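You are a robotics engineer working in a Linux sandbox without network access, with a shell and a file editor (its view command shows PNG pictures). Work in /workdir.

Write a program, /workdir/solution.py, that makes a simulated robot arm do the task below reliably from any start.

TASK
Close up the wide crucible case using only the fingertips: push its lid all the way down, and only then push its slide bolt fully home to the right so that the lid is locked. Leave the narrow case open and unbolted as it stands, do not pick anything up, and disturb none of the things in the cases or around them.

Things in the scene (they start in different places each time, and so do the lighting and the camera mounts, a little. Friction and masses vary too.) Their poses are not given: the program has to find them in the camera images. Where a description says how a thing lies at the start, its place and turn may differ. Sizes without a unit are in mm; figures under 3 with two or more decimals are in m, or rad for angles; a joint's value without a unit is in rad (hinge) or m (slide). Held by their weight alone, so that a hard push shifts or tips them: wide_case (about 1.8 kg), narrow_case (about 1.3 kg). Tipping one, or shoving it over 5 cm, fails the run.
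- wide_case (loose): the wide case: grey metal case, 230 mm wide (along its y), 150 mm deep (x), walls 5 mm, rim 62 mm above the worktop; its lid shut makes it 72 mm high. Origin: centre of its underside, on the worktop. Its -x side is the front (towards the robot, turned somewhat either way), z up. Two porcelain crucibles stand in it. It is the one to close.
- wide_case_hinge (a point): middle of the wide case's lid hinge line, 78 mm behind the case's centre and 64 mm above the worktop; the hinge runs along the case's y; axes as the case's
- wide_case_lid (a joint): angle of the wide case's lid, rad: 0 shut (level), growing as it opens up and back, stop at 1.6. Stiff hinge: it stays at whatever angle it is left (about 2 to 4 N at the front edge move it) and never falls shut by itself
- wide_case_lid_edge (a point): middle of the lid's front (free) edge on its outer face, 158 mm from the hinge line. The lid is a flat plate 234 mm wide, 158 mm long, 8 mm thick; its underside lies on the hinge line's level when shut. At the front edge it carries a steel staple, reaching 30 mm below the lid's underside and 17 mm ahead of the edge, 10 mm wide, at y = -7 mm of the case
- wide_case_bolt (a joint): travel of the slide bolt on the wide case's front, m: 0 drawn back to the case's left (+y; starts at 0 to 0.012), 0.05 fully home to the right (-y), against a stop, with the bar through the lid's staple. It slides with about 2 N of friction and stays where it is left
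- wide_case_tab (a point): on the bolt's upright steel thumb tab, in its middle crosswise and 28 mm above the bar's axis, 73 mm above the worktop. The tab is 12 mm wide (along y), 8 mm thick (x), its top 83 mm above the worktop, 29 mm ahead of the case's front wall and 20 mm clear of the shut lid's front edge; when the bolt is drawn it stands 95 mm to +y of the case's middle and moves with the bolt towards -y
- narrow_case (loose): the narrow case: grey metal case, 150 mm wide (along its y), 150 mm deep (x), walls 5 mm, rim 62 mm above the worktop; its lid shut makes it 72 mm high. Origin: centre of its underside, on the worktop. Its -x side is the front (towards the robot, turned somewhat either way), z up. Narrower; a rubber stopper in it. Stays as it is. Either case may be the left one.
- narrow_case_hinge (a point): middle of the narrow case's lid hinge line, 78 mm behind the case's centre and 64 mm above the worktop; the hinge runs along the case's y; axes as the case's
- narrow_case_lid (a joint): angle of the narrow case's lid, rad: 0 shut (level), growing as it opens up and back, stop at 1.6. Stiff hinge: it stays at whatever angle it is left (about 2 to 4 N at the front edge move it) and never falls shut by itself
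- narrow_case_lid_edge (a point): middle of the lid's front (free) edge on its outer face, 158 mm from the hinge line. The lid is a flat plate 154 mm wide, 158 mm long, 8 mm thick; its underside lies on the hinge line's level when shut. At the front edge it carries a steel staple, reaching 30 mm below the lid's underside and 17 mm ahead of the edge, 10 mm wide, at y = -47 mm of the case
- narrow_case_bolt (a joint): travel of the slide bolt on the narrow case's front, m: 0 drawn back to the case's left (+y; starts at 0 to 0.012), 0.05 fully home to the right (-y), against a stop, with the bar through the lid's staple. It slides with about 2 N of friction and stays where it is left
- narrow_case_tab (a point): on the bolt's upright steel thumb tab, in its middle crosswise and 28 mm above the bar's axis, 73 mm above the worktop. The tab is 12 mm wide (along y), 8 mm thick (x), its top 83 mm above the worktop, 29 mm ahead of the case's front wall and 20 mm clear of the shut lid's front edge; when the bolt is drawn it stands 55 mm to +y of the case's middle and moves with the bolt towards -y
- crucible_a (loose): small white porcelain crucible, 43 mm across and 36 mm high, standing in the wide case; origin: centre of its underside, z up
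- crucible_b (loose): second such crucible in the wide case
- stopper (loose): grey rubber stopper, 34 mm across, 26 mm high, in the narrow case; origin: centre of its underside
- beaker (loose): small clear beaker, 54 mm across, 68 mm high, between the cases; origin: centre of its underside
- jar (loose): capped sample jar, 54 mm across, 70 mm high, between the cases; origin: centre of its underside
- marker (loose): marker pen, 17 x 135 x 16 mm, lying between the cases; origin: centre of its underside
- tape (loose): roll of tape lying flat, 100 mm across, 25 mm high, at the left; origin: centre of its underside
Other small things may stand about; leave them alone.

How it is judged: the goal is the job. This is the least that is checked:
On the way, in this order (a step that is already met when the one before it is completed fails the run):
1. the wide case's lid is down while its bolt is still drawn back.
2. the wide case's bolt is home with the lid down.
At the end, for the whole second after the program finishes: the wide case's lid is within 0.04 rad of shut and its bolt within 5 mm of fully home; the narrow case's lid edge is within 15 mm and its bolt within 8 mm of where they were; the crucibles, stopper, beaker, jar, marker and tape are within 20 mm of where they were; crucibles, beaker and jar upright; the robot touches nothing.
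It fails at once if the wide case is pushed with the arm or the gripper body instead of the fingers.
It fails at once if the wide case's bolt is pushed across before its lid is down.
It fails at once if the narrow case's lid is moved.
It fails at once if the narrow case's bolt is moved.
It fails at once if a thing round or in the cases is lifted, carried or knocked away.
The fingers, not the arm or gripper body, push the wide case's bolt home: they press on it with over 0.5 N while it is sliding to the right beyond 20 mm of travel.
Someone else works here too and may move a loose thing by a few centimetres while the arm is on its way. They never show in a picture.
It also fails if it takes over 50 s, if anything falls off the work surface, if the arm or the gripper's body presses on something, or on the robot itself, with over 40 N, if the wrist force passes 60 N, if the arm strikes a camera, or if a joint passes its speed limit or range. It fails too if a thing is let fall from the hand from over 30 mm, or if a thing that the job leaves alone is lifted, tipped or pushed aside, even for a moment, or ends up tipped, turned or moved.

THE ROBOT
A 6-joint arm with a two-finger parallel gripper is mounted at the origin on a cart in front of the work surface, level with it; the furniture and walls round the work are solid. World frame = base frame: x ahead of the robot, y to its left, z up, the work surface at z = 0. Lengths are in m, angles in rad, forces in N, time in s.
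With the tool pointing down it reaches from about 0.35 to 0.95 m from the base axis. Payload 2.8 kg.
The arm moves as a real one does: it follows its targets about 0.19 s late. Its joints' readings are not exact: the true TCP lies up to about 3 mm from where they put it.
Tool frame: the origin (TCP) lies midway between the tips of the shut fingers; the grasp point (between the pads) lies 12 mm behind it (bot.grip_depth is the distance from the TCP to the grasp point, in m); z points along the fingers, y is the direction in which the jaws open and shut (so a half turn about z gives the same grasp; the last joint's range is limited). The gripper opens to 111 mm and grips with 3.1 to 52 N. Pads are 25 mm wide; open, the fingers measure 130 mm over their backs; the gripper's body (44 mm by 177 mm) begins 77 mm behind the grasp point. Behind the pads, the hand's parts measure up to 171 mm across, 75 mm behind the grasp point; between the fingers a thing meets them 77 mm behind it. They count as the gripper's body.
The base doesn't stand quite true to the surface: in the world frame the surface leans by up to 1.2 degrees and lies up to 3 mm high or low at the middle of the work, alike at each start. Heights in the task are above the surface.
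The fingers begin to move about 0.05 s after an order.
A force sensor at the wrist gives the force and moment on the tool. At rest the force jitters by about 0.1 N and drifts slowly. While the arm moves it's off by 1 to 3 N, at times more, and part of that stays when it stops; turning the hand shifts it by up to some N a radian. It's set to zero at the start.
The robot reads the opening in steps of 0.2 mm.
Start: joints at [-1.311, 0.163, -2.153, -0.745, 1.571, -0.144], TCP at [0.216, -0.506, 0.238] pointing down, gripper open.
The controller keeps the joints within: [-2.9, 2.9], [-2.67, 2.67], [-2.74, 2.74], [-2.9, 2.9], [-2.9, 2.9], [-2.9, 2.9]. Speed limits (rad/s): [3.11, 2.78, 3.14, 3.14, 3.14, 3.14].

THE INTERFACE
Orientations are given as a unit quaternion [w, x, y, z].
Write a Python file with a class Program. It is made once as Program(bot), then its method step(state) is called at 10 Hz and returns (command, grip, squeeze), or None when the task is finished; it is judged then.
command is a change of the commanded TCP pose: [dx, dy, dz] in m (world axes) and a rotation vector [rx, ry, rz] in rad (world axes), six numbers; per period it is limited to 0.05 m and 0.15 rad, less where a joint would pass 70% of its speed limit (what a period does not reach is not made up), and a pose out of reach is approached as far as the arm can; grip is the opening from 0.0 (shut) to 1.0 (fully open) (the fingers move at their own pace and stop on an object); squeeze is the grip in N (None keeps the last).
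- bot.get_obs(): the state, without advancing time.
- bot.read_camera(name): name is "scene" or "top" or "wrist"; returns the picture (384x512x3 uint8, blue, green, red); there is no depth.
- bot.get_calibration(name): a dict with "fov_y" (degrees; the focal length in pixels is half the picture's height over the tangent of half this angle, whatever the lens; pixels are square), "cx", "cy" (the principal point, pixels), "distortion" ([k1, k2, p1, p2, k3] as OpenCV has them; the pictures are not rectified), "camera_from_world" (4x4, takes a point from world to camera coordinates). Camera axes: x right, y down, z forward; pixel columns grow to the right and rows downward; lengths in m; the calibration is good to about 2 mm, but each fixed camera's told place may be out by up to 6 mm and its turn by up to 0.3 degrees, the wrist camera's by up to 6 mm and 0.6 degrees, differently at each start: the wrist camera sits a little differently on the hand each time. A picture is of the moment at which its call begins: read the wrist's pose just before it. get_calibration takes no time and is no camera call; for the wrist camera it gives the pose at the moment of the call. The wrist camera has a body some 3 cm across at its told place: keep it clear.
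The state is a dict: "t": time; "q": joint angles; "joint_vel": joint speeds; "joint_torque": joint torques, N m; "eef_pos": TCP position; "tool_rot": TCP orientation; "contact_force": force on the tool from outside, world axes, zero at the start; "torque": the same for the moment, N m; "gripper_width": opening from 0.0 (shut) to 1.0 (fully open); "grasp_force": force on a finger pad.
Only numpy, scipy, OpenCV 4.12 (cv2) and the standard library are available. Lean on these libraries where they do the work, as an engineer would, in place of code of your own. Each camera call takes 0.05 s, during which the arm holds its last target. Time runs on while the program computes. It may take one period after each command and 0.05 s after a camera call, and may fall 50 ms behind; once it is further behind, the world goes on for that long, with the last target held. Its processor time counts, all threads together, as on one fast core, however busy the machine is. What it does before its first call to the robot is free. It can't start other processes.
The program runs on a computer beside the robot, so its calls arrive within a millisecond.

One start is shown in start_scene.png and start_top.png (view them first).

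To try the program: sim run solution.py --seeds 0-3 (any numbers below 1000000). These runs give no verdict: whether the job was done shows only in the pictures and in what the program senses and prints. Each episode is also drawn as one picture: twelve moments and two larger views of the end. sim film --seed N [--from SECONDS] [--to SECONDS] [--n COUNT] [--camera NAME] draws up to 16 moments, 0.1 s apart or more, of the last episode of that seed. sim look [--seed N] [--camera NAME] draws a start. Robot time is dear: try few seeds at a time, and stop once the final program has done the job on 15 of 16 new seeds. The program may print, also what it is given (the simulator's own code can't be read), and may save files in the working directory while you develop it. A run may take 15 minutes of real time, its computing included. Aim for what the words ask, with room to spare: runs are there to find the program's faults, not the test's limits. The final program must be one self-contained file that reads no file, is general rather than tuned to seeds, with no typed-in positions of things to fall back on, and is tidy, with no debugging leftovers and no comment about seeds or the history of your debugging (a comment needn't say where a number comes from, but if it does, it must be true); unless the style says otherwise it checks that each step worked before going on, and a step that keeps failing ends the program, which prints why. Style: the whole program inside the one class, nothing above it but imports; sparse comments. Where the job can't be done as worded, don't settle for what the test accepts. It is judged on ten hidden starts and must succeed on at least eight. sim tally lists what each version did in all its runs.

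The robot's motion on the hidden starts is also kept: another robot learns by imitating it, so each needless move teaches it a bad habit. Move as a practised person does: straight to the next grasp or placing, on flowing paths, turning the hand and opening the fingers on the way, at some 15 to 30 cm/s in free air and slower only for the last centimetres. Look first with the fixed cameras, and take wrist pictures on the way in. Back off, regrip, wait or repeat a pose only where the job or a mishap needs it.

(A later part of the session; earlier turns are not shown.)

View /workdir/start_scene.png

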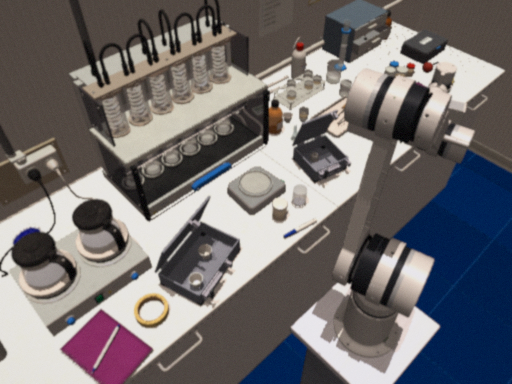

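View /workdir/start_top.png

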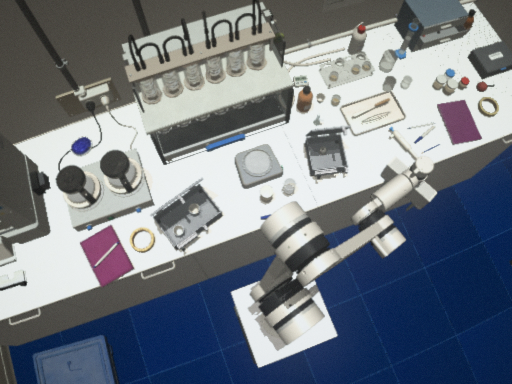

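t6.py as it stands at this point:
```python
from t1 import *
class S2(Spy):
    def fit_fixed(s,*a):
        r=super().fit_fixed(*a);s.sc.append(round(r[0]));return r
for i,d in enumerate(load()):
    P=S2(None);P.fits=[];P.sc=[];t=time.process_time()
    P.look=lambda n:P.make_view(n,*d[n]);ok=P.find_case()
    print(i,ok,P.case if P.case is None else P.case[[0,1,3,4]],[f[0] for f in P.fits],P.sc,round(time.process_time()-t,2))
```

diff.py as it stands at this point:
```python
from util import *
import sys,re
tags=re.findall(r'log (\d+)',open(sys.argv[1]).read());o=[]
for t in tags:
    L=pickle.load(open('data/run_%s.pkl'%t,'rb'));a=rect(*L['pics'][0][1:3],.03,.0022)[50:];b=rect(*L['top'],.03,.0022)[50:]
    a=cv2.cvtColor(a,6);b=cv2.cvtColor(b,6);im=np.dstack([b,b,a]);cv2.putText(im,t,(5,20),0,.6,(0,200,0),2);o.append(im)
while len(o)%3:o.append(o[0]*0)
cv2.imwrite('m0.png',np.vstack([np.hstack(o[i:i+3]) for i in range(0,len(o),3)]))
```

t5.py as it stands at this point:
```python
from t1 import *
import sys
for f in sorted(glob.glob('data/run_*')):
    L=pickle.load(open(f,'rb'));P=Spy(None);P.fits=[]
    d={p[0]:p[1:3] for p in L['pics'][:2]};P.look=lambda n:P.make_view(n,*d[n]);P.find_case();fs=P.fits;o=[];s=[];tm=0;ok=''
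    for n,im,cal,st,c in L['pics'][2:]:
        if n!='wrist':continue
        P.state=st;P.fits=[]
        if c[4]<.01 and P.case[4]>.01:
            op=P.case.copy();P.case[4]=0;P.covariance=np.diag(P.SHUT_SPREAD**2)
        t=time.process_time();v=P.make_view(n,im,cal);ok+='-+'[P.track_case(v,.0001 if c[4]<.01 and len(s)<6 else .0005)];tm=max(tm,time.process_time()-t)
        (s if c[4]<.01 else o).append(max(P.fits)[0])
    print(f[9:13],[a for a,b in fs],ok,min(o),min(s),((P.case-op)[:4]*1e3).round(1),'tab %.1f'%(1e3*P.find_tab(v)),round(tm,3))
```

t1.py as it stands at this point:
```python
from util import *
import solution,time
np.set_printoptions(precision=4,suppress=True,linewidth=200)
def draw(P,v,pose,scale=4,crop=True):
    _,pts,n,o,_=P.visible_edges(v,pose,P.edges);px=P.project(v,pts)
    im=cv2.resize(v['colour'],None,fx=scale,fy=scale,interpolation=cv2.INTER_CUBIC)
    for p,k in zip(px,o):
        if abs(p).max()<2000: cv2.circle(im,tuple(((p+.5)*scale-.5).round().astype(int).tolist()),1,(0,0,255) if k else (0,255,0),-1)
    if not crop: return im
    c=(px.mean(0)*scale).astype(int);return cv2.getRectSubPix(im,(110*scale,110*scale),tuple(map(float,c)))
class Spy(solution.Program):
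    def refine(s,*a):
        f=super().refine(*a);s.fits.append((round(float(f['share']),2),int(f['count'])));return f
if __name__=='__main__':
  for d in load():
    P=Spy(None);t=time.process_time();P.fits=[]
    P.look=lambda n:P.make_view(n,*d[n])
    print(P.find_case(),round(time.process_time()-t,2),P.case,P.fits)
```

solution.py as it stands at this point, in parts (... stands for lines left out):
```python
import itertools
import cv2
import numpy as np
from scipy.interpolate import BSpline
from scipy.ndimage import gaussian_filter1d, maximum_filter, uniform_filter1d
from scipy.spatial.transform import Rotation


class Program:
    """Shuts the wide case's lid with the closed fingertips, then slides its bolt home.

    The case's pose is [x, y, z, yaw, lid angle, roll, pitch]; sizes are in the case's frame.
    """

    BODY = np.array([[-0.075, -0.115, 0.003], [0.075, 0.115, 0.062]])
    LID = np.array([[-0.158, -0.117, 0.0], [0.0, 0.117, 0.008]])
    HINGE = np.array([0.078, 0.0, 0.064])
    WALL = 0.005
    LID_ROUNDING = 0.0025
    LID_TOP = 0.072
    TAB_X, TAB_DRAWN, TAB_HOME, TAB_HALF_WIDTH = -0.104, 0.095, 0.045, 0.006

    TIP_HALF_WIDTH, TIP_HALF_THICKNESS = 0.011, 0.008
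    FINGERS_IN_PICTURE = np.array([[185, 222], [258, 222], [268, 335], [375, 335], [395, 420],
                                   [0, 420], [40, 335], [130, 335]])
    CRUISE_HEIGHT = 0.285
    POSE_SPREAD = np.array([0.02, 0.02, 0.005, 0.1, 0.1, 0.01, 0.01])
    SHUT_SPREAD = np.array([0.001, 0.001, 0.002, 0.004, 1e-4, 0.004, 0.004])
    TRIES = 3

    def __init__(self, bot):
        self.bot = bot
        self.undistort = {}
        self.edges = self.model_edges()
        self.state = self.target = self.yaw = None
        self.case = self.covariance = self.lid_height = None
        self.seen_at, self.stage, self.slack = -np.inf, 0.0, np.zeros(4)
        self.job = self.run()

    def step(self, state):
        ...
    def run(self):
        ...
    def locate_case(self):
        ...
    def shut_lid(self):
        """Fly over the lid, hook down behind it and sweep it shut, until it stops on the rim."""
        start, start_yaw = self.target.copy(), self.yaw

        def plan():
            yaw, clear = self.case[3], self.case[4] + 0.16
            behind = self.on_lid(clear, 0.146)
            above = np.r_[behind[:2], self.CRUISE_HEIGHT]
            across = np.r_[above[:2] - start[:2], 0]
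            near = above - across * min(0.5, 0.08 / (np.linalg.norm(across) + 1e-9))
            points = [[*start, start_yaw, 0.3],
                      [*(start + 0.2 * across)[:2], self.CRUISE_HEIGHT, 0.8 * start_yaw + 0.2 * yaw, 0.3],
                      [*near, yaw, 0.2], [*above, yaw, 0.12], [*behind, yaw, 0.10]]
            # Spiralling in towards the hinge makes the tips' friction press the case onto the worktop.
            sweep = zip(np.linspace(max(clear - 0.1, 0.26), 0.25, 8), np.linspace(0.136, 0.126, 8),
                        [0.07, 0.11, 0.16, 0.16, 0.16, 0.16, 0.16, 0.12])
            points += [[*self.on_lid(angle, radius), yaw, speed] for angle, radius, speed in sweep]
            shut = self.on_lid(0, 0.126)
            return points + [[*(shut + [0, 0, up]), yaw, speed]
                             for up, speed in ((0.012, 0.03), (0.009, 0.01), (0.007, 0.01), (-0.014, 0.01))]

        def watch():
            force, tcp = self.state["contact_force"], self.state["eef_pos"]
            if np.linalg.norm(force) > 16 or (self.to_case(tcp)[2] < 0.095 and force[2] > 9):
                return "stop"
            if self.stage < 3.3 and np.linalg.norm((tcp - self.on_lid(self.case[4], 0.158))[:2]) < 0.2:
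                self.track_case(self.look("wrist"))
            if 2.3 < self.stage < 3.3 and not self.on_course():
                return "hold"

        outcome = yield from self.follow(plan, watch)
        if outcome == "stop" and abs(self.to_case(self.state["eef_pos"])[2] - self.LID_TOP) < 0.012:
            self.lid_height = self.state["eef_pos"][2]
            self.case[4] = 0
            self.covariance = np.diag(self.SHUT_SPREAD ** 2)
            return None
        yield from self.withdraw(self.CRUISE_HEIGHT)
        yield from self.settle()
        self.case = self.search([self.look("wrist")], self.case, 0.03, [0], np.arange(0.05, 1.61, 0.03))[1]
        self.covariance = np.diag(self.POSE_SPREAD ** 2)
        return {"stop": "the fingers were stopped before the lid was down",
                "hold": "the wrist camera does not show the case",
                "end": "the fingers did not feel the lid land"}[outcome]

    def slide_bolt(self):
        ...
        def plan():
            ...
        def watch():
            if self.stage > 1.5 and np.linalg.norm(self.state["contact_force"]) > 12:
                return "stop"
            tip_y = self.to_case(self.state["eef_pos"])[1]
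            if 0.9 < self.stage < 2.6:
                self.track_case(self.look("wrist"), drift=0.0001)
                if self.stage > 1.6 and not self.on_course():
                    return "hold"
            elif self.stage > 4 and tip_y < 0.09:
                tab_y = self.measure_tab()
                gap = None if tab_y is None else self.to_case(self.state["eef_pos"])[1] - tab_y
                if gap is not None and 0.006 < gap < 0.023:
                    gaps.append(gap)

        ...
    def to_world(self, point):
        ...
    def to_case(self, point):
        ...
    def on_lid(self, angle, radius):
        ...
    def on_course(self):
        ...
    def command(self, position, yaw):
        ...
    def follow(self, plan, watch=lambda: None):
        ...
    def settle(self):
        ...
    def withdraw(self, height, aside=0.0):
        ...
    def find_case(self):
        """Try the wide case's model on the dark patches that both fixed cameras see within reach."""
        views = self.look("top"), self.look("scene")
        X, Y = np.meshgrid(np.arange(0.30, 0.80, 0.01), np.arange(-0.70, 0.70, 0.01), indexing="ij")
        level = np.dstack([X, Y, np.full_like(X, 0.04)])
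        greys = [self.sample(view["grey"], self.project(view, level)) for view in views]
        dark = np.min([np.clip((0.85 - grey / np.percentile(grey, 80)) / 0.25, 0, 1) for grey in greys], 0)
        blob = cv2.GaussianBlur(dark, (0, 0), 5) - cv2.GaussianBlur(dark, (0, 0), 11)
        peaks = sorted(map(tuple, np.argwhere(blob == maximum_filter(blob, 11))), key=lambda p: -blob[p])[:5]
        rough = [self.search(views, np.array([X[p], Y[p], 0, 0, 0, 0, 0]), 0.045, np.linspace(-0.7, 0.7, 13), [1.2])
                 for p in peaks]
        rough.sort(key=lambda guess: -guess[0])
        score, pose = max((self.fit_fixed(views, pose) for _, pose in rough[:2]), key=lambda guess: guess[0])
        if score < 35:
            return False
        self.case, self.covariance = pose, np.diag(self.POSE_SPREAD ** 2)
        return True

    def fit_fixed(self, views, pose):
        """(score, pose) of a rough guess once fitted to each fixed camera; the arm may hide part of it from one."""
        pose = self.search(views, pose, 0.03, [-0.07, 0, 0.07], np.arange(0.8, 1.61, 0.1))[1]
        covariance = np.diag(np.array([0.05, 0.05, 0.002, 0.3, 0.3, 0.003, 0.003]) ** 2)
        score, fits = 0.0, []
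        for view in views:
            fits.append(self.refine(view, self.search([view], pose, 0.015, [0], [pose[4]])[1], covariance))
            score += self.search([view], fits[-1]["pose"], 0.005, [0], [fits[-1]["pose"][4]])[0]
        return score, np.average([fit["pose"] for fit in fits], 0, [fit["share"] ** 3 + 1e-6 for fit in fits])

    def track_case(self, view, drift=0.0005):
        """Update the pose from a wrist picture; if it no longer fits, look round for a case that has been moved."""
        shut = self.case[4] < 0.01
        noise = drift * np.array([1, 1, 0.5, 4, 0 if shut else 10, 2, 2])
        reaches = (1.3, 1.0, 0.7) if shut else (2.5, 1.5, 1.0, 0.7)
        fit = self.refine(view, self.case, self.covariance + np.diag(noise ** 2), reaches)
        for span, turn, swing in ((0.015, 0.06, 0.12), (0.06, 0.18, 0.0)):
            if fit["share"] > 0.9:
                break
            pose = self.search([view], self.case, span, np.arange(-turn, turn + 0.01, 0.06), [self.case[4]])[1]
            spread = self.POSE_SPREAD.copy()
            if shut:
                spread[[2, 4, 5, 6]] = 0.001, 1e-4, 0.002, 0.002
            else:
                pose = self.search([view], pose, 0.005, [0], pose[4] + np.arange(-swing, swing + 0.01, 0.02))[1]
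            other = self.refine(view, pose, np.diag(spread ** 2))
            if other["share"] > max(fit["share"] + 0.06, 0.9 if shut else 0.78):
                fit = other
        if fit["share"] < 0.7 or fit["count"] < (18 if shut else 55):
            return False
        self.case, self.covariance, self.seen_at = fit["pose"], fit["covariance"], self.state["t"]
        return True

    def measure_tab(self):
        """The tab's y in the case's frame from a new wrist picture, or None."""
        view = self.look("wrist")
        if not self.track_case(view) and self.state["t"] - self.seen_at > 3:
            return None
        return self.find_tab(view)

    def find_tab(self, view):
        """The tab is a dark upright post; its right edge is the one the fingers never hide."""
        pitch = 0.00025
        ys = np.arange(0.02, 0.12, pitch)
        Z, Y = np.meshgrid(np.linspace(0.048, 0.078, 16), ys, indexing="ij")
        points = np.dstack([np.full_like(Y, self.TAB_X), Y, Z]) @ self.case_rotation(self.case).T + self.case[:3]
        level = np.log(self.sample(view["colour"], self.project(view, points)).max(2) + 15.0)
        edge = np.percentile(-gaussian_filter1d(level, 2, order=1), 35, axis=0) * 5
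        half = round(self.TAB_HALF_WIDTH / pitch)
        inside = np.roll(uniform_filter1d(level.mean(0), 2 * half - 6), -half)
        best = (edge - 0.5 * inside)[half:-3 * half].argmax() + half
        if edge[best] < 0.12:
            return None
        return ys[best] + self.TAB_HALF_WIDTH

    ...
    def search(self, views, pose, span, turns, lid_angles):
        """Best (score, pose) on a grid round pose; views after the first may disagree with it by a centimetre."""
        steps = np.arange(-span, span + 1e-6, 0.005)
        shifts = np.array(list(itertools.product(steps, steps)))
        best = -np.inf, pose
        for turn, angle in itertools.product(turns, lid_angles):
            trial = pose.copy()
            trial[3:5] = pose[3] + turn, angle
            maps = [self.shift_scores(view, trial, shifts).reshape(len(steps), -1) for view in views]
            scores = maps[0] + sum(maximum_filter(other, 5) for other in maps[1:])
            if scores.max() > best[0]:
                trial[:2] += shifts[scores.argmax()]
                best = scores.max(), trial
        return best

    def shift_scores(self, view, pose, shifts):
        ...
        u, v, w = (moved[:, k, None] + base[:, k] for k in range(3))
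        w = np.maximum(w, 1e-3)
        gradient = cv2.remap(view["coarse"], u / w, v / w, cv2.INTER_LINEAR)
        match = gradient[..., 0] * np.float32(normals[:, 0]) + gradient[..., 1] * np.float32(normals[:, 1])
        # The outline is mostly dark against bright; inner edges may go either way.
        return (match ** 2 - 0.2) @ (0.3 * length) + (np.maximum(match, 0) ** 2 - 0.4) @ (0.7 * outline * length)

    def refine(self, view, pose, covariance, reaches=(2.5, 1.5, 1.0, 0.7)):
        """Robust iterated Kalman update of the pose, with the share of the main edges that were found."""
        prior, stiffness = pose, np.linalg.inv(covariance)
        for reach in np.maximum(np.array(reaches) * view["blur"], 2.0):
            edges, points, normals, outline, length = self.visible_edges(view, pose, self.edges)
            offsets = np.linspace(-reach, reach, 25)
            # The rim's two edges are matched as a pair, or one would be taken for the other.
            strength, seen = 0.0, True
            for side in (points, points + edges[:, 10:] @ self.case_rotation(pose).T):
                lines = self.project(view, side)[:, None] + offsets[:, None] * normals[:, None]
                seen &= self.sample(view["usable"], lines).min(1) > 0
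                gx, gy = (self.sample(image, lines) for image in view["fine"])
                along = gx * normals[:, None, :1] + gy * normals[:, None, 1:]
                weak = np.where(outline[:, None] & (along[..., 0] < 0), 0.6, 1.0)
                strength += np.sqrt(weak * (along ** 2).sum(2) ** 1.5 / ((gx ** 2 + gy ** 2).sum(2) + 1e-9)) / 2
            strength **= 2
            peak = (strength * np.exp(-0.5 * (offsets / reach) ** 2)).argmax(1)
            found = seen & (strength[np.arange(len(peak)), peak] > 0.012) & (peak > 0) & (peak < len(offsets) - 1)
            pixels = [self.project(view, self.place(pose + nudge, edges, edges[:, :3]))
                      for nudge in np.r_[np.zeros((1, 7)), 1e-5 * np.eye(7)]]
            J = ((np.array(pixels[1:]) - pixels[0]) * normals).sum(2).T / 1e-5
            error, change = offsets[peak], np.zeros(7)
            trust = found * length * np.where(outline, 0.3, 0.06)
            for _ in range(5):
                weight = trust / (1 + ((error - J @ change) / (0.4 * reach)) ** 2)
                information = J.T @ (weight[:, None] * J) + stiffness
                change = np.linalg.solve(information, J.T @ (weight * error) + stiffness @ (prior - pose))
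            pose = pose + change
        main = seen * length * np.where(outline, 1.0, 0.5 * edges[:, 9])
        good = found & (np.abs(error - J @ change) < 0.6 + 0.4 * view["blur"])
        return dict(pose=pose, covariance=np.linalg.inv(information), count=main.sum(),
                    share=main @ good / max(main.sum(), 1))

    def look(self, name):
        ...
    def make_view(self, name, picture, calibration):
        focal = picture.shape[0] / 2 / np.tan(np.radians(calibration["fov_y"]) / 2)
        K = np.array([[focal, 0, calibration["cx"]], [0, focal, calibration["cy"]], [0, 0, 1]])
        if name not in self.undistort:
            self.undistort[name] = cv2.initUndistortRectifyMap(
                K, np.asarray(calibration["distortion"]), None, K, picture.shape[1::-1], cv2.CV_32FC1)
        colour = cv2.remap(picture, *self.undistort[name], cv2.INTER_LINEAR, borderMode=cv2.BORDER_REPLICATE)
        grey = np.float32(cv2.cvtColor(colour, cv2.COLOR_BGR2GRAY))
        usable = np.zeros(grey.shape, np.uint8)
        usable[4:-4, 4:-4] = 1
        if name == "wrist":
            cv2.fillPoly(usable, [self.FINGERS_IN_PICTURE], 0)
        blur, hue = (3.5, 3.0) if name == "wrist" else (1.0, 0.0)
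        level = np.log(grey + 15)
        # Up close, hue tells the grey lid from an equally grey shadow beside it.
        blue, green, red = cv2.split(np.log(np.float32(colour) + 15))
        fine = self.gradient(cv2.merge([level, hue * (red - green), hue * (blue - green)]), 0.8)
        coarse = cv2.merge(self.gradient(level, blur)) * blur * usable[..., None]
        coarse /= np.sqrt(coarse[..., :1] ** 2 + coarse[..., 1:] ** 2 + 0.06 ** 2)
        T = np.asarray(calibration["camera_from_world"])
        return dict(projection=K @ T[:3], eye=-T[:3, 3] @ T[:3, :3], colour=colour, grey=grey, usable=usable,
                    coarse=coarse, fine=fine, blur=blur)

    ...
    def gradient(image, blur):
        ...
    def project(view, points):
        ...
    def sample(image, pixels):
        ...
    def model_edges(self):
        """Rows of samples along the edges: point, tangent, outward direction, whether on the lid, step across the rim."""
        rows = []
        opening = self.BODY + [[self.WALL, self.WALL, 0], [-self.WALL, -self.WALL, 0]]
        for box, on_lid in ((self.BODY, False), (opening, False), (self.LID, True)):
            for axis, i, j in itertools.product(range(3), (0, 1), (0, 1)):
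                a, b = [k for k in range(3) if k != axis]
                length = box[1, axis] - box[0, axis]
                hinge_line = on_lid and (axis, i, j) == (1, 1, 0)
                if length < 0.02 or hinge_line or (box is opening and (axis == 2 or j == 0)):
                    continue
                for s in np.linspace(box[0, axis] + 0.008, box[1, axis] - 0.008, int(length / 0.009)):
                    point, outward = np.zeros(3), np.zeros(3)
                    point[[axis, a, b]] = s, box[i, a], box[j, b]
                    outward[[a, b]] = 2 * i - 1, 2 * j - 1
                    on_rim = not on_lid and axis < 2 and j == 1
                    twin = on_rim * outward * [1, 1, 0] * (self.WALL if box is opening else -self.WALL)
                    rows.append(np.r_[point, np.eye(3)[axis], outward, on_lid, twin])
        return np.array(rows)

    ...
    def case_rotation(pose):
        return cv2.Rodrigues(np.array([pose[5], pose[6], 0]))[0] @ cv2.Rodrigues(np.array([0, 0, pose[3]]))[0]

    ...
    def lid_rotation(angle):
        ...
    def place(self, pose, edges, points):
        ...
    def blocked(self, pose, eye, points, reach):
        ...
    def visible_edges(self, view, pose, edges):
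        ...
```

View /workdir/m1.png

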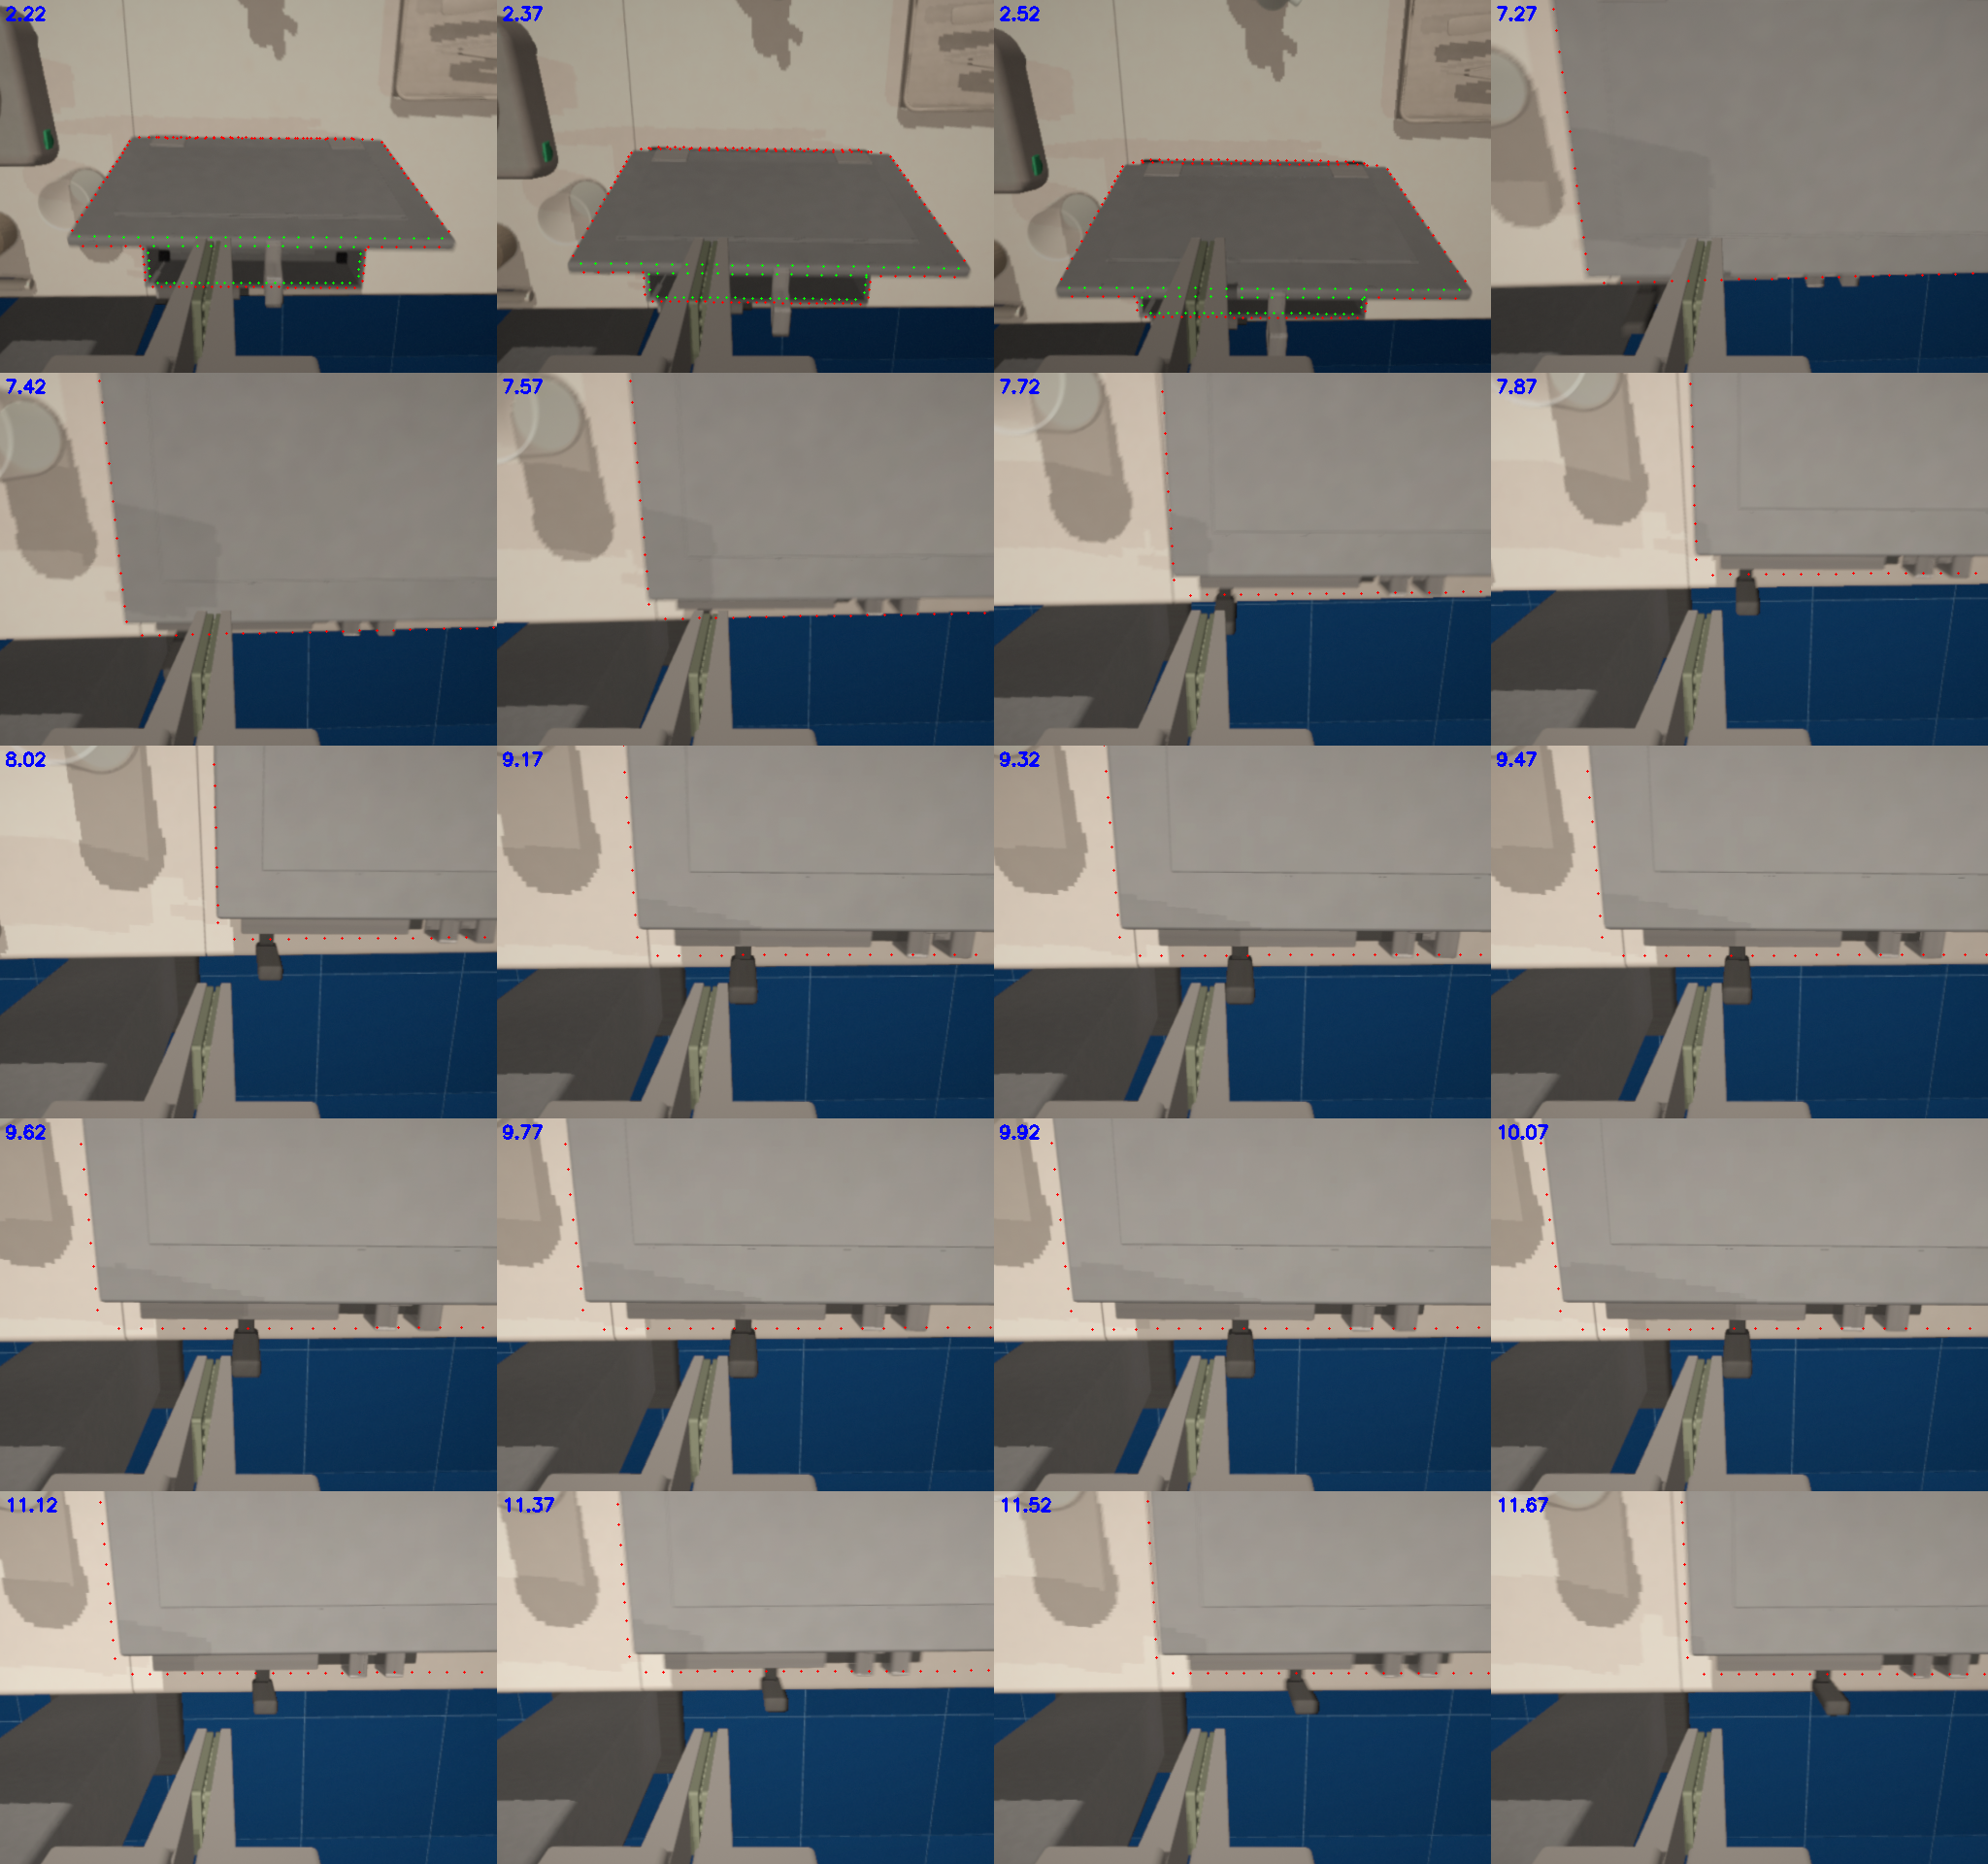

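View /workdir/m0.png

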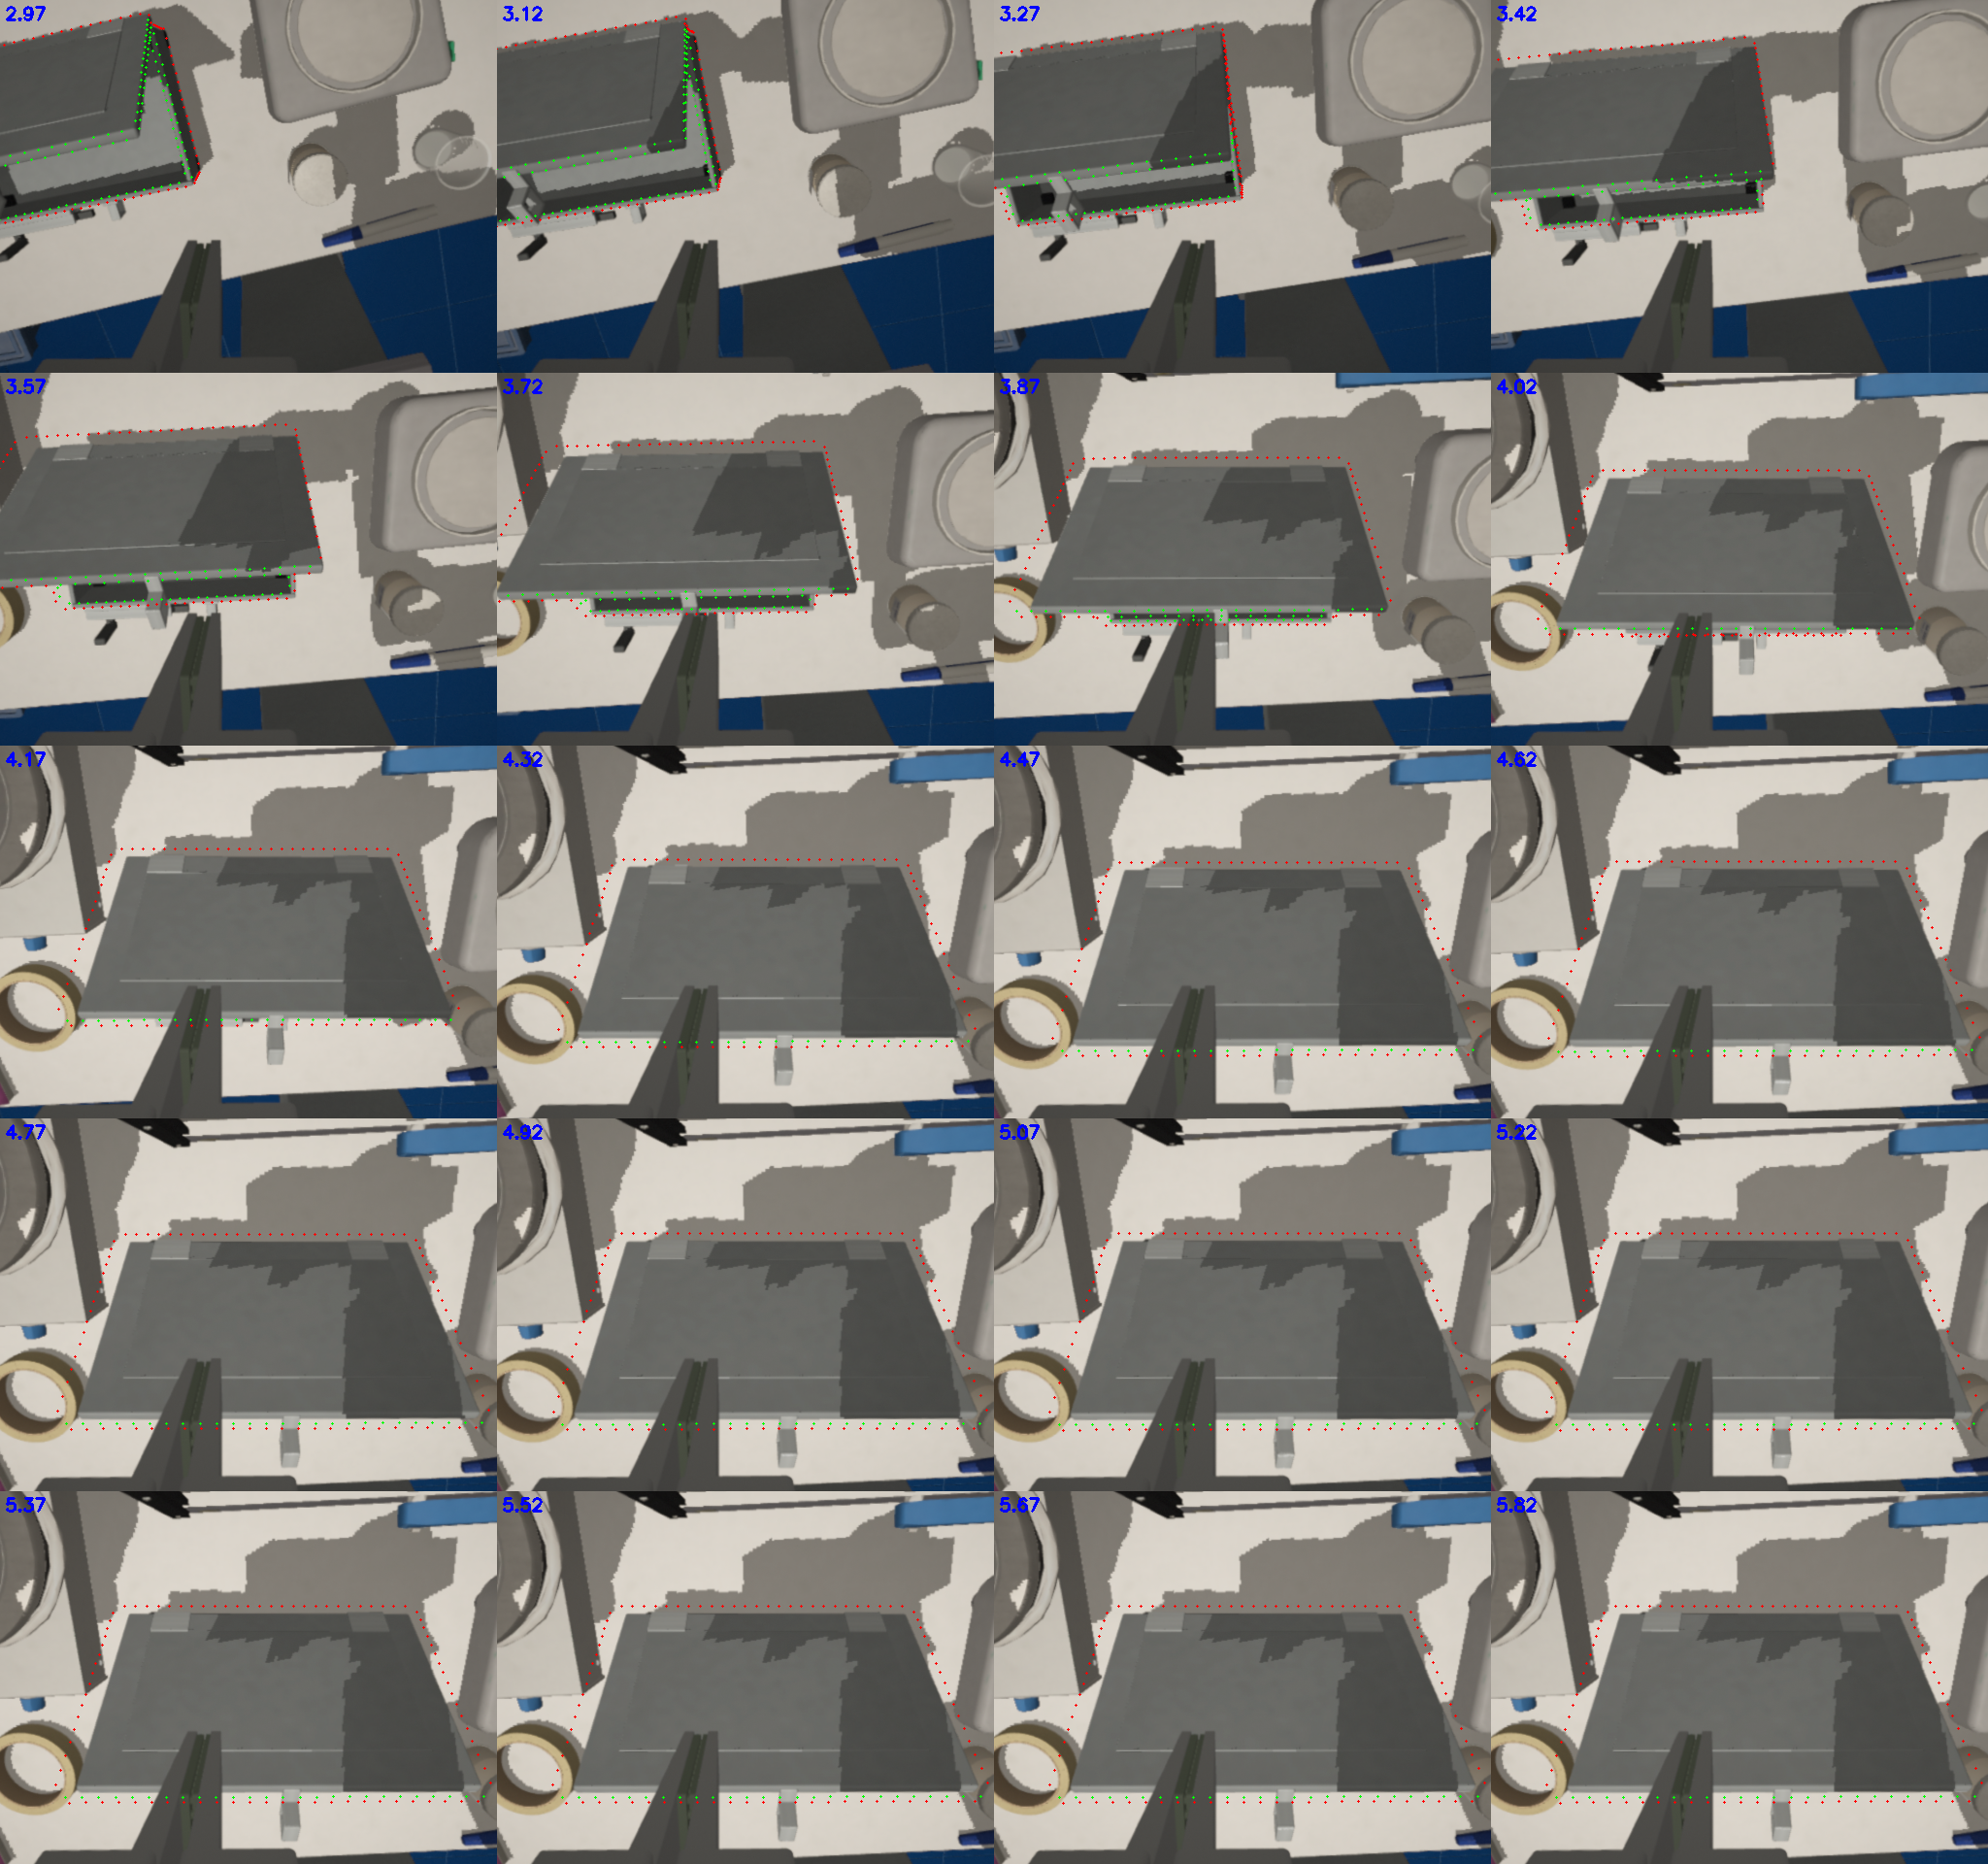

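```bash
cd /workdir; python3 - <<'E'
s=open('solution.py').read()
def rep(a,b):
    global s
    assert a in s,a
    s=s.replace(a,b)
def span(a,b,new):
    global s
    i=s.index(a);j=s.index(b,i);s=s[:i]+new+s[j:]
rep("[x, y, z, yaw, lid angle, roll, pitch]","[x, y, z, yaw, lid angle]")
span("    POSE_SPREAD","    TRIES",'''    OPEN_SPREAD = np.array([0.02, 0.02, 0.003, 0.1, 0.1])
    SHUT_SPREAD = np.array([0.001, 0.001, 0.001, 0.004, 1e-5])
''')
rep("self.case = self.covariance = self.lid_height = None","self.case = self.lid_height = None\n        self.views = []")
rep('''            self.case[4] = 0
            self.covariance = np.diag(self.SHUT_SPREAD ** 2)
''','''            self.case[4], self.views = 0, []
''')
span('        self.case = self.search([self.look("wrist")]','        return {"stop"','''        self.case = self.search([self.look("wrist")], self.case, 0.03, [0], np.arange(0.05, 1.61, 0.03))[1]
        self.views = []
''')
rep(", drift=0.0001","")
rep("np.array([X[p], Y[p], 0, 0, 0, 0, 0])","np.array([X[p], Y[p], 0, 0, 0])")
rep("self.case, self.covariance = pose, np.diag(self.POSE_SPREAD ** 2)","self.case = pose")
span("        covariance = np.diag(np.array([0.05","    def measure_tab",'''        score, fits = 0.0, []
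        for view in views:
            fits.append(self.refine([view], self.search([view], pose, 0.015, [0], [pose[4]])[1], self.OPEN_SPREAD))
            score += self.search([view], fits[-1]["pose"], 0.005, [0], [fits[-1]["pose"][4]])[0]
        return score, np.average([fit["pose"] for fit in fits], 0, [fit["shares"][0] ** 3 + 1e-6 for fit in fits])

    def track_case(self, view):
        """Fit the pose to this wrist picture and some before it: parallax tells the case's edges from shadows."""
        shut = self.case[4] < 0.01
        views = [view] + self.views[1::2]
        start = self.case.copy()
        if not shut:
            start[2] = 0
        spread = self.SHUT_SPREAD if shut else self.OPEN_SPREAD
        fit = self.refine(views, start, spread, 1.4 if shut else 2.2)
        if fit["shares"].mean() < (0.75 if shut else 0.9):
            other = self.refit(views, start, 0.0125, 0.04, 0 if shut else 0.12, spread)
            if other["shares"].mean() > fit["shares"].mean() + (0.15 if shut else 0.03):
                fit = other
        if fit["shares"][0] < 0.7:
            moved = self.refit([view], start, 0.06, 0.16, 0, spread)
            if moved["shares"][0] > 0.82 and np.linalg.norm((moved["pose"] - start)[:2]) > 0.01:
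                fit, self.views = moved, []
        self.views = [view] + self.views[:3]
        if fit["shares"][0] < 0.65 or fit["count"] < (18 if shut else 55):
            return False
        self.case, self.seen_at = fit["pose"], self.state["t"]
        return True

    def refit(self, views, pose, span, turn, swing, spread):
        pose = self.search(views, pose, span, np.arange(-turn, turn + 0.01, 0.04), [pose[4]])[1]
        if swing:
            pose = self.search(views, pose, 0.005, [0], pose[4] + np.arange(-swing, swing + 0.01, 0.03))[1]
        return self.refine(views, pose, spread * [3, 3, 1, 5, 1])

''')
span('        """Best (score, pose) on a grid','        shifts = np.array(list','''        """Best (score, pose) on a grid round pose; fixed cameras may disagree by a centimetre."""
        pitch, play = (0.0025, 1) if views[0]["name"] == "wrist" else (0.005, 5)
        steps = np.arange(-span, span + 1e-6, pitch)
''')
rep("shifts = np.array(list(itertools.product(steps, steps)))","shifts = np.dstack(np.meshgrid(steps, steps)).reshape(-1, 2)")
rep("maximum_filter(other, 5)","maximum_filter(other, play)")
span("    def refine(","    def look(",'''    def refine(self, views, pose, spread, first_reach=2.5):
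        """Robust least squares round pose; also gives the share of the edges that each view confirms."""
        prior, blur = pose, views[0]["blur"]
        for reach in np.maximum(np.geomspace(first_reach, 0.7, 3) * blur, 2.0):
            matches = [self.match_edges(view, pose, reach) for view in views]
            J, error, trust = (np.concatenate([m[key] for m in matches]) for key in ("J", "error", "trust"))
            change = np.zeros(5)
            for _ in range(5):
                weight = trust / len(views) / (1 + ((error - J @ change) / (0.4 * reach)) ** 2)
                change = np.linalg.solve(J.T @ (weight[:, None] * J) + np.diag(spread ** -2.0),
                                         J.T @ (weight * error) + (prior - pose) / spread ** 2)
            pose = pose + change
        shares = []
        for m in matches:
            good = (m["trust"] > 0) & (np.abs(m["error"] - m["J"] @ change) < 0.6 + 0.4 * blur)
            shares.append(np.mean([group @ good / max(group.sum(), 1) for group in m["groups"]]))
        return dict(pose=pose, shares=np.array(shares), count=np.sum(matches[0]["groups"]))

    def match_edges(self, view, pose, reach):
        """Look for each of the model's edge samples within reach pixels across it."""
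        edges, points, normals, outline, length = self.visible_edges(view, pose, self.edges)
        offsets = np.linspace(-reach, reach, 21)
        # The rim's two edges are matched as a pair, or one would be taken for the other.
        strength, seen = 0.0, True
        for side in (points, points + edges[:, 10:] @ self.case_rotation(pose).T):
            lines = self.project(view, side)[:, None] + offsets[:, None] * normals[:, None]
            seen &= self.sample(view["usable"], lines).min(1) > 0
            gx, gy = (self.sample(image, lines) for image in view["fine"])
            along = gx * normals[:, None, :1] + gy * normals[:, None, 1:]
            weak = np.where(outline[:, None] & (along[..., 0] < 0), 0.6, 1.0)
            strength += (weak * (along ** 2).sum(2) ** 1.5 / ((gx ** 2 + gy ** 2).sum(2) + 1e-9)) ** 0.3 / 2
        peak = (strength * np.exp(-0.4 * (offsets / reach) ** 2)).argmax(1)
        found = seen & (strength[np.arange(len(peak)), peak] > 0.26) & (peak > 0) & (peak < len(offsets) - 1)
        pixels = [self.project(view, self.place(pose + nudge, edges, edges[:, :3]))
                  for nudge in np.r_[np.zeros((1, 5)), 1e-5 * np.eye(5)]]
        main, crosswise = seen * length * np.where(outline, 1.0, 0.5 * edges[:, 9]), edges[:, 4] > 0
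        return dict(J=((np.array(pixels[1:]) - pixels[0]) * normals).sum(2).T / 1e-5, error=offsets[peak],
                    trust=found * length * np.where(outline, 0.3, 0.06), groups=[main * crosswise, main * ~crosswise])

''')
rep('return dict(projection=K @ T[:3], eye=-T[:3, 3] @ T[:3, :3], colour=colour, grey=grey, usable=usable,\n                    coarse','return dict(name=name, projection=K @ T[:3], eye=-T[:3, 3] @ T[:3, :3], colour=colour, grey=grey,\n                    usable=usable, coarse')
rep("return cv2.Rodrigues(np.array([pose[5], pose[6], 0]))[0] @ cv2.Rodrigues(np.array([0, 0, pose[3]]))[0]","return cv2.Rodrigues(np.array([0.0, 0.0, pose[3]]))[0]")
rep('''        ys = np.arange(0.02, 0.12, pitch)
''','''        ys = np.arange(0.02, max(self.to_case(self.state["eef_pos"])[1], 0.05) + 0.008, pitch)
''')
rep('"""The tab is a dark upright post; its right edge is the one the fingers never hide."""','"""The tab is a dark upright post to the right of the fingers, which may hide its left edge."""')
rep('"""Rows of samples along the edges: point, tangent, outward direction, whether on the lid, step across the rim."""','"""Samples along the edges: point, tangent, outward direction, whether on the lid, step across the rim."""')
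open('solution.py','w').write(s)
E
sed -i "s/s.fits.append((round(float(f\['share'\]),2),int(f\['count'\])))/s.fits.append(tuple(round(float(x),2) for x in f['shares']))/" t1.py
cat > t5.py <<'E'
from t1 import *
import sys
verb=len(sys.argv)>1
for f in ['data/run_%s.pkl'%a for a in sys.argv[1:]] or sorted(glob.glob('data/run_*')):
    if '9233' in f or '2808' in f: continue
    L=pickle.load(open(f,'rb'));P=Spy(None);P.fits=[]
    d={p[0]:p[1:3] for p in L['pics'][:2]};P.look=lambda n:P.make_view(n,*d[n]);P.find_case();o=[];s=[];tm=0;ok='';op=None;tabs=[];SP=[];tl=0
    for n,im,cal,st,c in L['pics'][2:]:
        if n!='wrist':continue
        if '7999' in f and st['t']>4.4 or '1925' in f and st['t']>11.2:break
        P.state=st;P.fits=[]
        if c[4]<.01 and P.case[4]>.01:
            op=P.case.copy();P.case[4]=0;P.views=[]
        t=time.process_time();v=P.make_view(n,im,cal);ok+='-+'[P.track_case(v)] if 1 else '';tm=max(tm,time.process_time()-t)
        ok=ok[:-1]+(str(len(P.fits)) if ok[-1]=='+' and len(P.fits)>1 else ok[-1])
        (s if c[4]<.01 else o).append(max(P.fits)[0])
        if c[4]<.01:
            SP.append(P.case.copy());ty=P.to_case(st['eef_pos'])[1]
            if len(s)>6: y=P.find_tab(v);tabs.append(-1 if y is None else round((ty-y)*1e3,1));tl=y
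        if verb: print('  %.2f'%st['t'],P.case,P.fits)
    if op is None: print(f[9:13],ok,P.case);continue
    print(f[9:13],ok,min(o),min(s),'z%.1f'%(op[2]*1e3),((P.case-op)[:4]*1e3).round(1),'ptp',(np.ptp(SP,axis=0)[:2]*1e3).round(1),'gap',min(tabs[:-1]),max(tabs[:-1]),'tab',tl and round(tl*1e3,1),round(tm,2))
E
export OMP_NUM_THREADS=1; python3 t5.py; python3 t6.py | awk '{print $2,$(NF-2),$(NF-1),$NF}' | paste - - - -
```

```text
1124 ++++++++++++++++++++++++ 0.94 1.0 z0.3 [-0.2  0.4  1.3 -1.2] ptp [0.3 0.2] gap 10.4 10.7 tab 43.5 0.05
1925 -+++++++++++++++++++++++ 0.94 0.94 z2.3 [ 2.1 -0.4  0.5 -2.9] ptp [2.7 1.1] gap 14.7 15.0 tab 41.5 0.05
2340 -2+2++++++++++++++++++++ 0.87 1.0 z-1.0 [-1.2  0.9  1.8  2.5] ptp [0.4 0.3] gap 17.2 17.4 tab 43.3 0.09
3576 2++++++++++++++++++++++ 0.96 0.97 z1.1 [-0.4  1.8  1.7  0.2] ptp [0.1 0.5] gap 17.8 18.2 tab 44.0 0.05
3814 -++++++++++++++++++++++ 0.9 0.97 z0.1 [1.  0.1 0.5 3.8] ptp [0.8 0.3] gap 14.7 14.9 tab 43.5 0.05
4007 ++++2++++++++++++++++++ 0.85 1.0 z2.2 [ 0.4 -0.3  0.7 -0.3] ptp [0.6 0.5] gap 14.0 14.2 tab 43.8 0.14
4725 +++++++++++++++++++++++ 0.98 1.0 z0.8 [-0.2  1.   1.3 -1.5] ptp [1.  0.9] gap 16.6 16.8 tab 43.3 0.06
5028 ++++++++++++++++++++++++ 0.97 0.97 z4.0 [-0.4  0.1  1.5 -1.8] ptp [0.8 0.4] gap 12.7 13.0 tab 43.3 0.06
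5091 +++2++++++++++++++++++++ 0.89 1.0 z7.7 [ 0.5  0.6  1.6 -2.8] ptp [0.8 0.4] gap 16.4 17.2 tab 42.8 0.1
5554 --++++++++++++++++++++++ 0.98 1.0 z1.9 [0.9 1.2 0.9 1.1] ptp [0.5 0.2] gap 13.6 13.8 tab 43.3 0.06
6231 2+2+++++++++++++++++++++ 0.91 0.94 z-0.3 [ 0.5 -0.1  0.5  2. ] ptp [0.4 0.3] gap 15.9 16.1 tab 43.8 0.1
6349 +++++++++++++++++++++++ 0.93 1.0 z-0.5 [ 1.2  1.1  0.9 -5.8] ptp [0.8 0.2] gap 14.5 14.7 tab 43.3 0.06
7199 ++++++++++++++++++++++++ 0.9 0.97 z-4.2 [-0.1  0.5  0.5 -0.3] ptp [0.3 0.2] gap 16.1 16.3 tab 44.0 0.06
7617 +++++++++++++++++++++++++ 0.97 0.94 z4.4 [ 0.9 -0.3  1.2 -2.8] ptp [1.7 1.3] gap 8.9 9.1 tab 43.0 0.06
7999 ++++++++++ [ 0.5664  0.1735  0.0047 -0.0472  1.0272]
8299 ---+++++++++++++++++++++++ 0.94 0.97 z1.8 [-0.1 -0.3  0.8  2.9] ptp [0.7 0.7] gap 15.6 15.9 tab 43.3 0.05
8753 22+++++++++++++++++++++ 0.9 1.0 z6.3 [-0.9  0.5  2.   0.3] ptp [0.3 0.4] gap 13.6 14.0 tab 43.5 0.06
9155 +++++++++++++++++++++++ 0.92 1.0 z1.9 [-1.5  0.2  1.7 -1.7] ptp [0.4 0.7] gap 15.7 15.8 tab 43.5 0.04
9378 -+++++++++++++++++++++++ 0.94 1.0 z-0.4 [ 2.4  1.3  0.6 -0.8] ptp [1.2 0.2] gap 12.8 13.1 tab 43.8 0.05
True [66, 28] 0.73	True [69, 16] 0.74	True [55, 18] 0.77	True [56, 27] 0.56
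True [53, 20] 0.58	True [65, 20] 0.49	True [59, 20] 0.47	True [49, 20] 0.41
True [71, 27] 0.42	True [71, 29] 0.55	True [55, 18] 0.63	True [60, 24] 0.63
True [74, 17] 0.64	True [62, 14] 0.54	True [60, 23] 0.4	True [63, 22] 0.41
True [50, 23] 0.46	True [61, 23] 0.49	True [58, 27] 0.45	True [52, 16] 0.39
True [49, 20] 0.4	True [59, 18] 0.38	True [66, 22] 0.4	True [67, 19] 0.39
True [67, 22] 0.39	True [82, 21] 0.39	True [40, 24] 0.4	True [66, 21] 0.41
True [66, 11] 0.43	True [61, 20] 0.42	True [59, 16] 0.4	True [50, 21] 0.42
True [72, 26] 0.42	True [61, 21] 0.4	True [63, 21] 0.4	True [66, 23] 0.48
True [65, 19] 0.5	True [68, 20] 0.49	True [56, 22] 0.4	True [64, 21] 0.41
True [66, 26] 0.41	True [54, 27] 0.39	True [68, 24] 0.41	True [72, 23] 0.4
True [70, 26] 0.42	True [68, 37] 0.38	True [52, 20] 0.39
```

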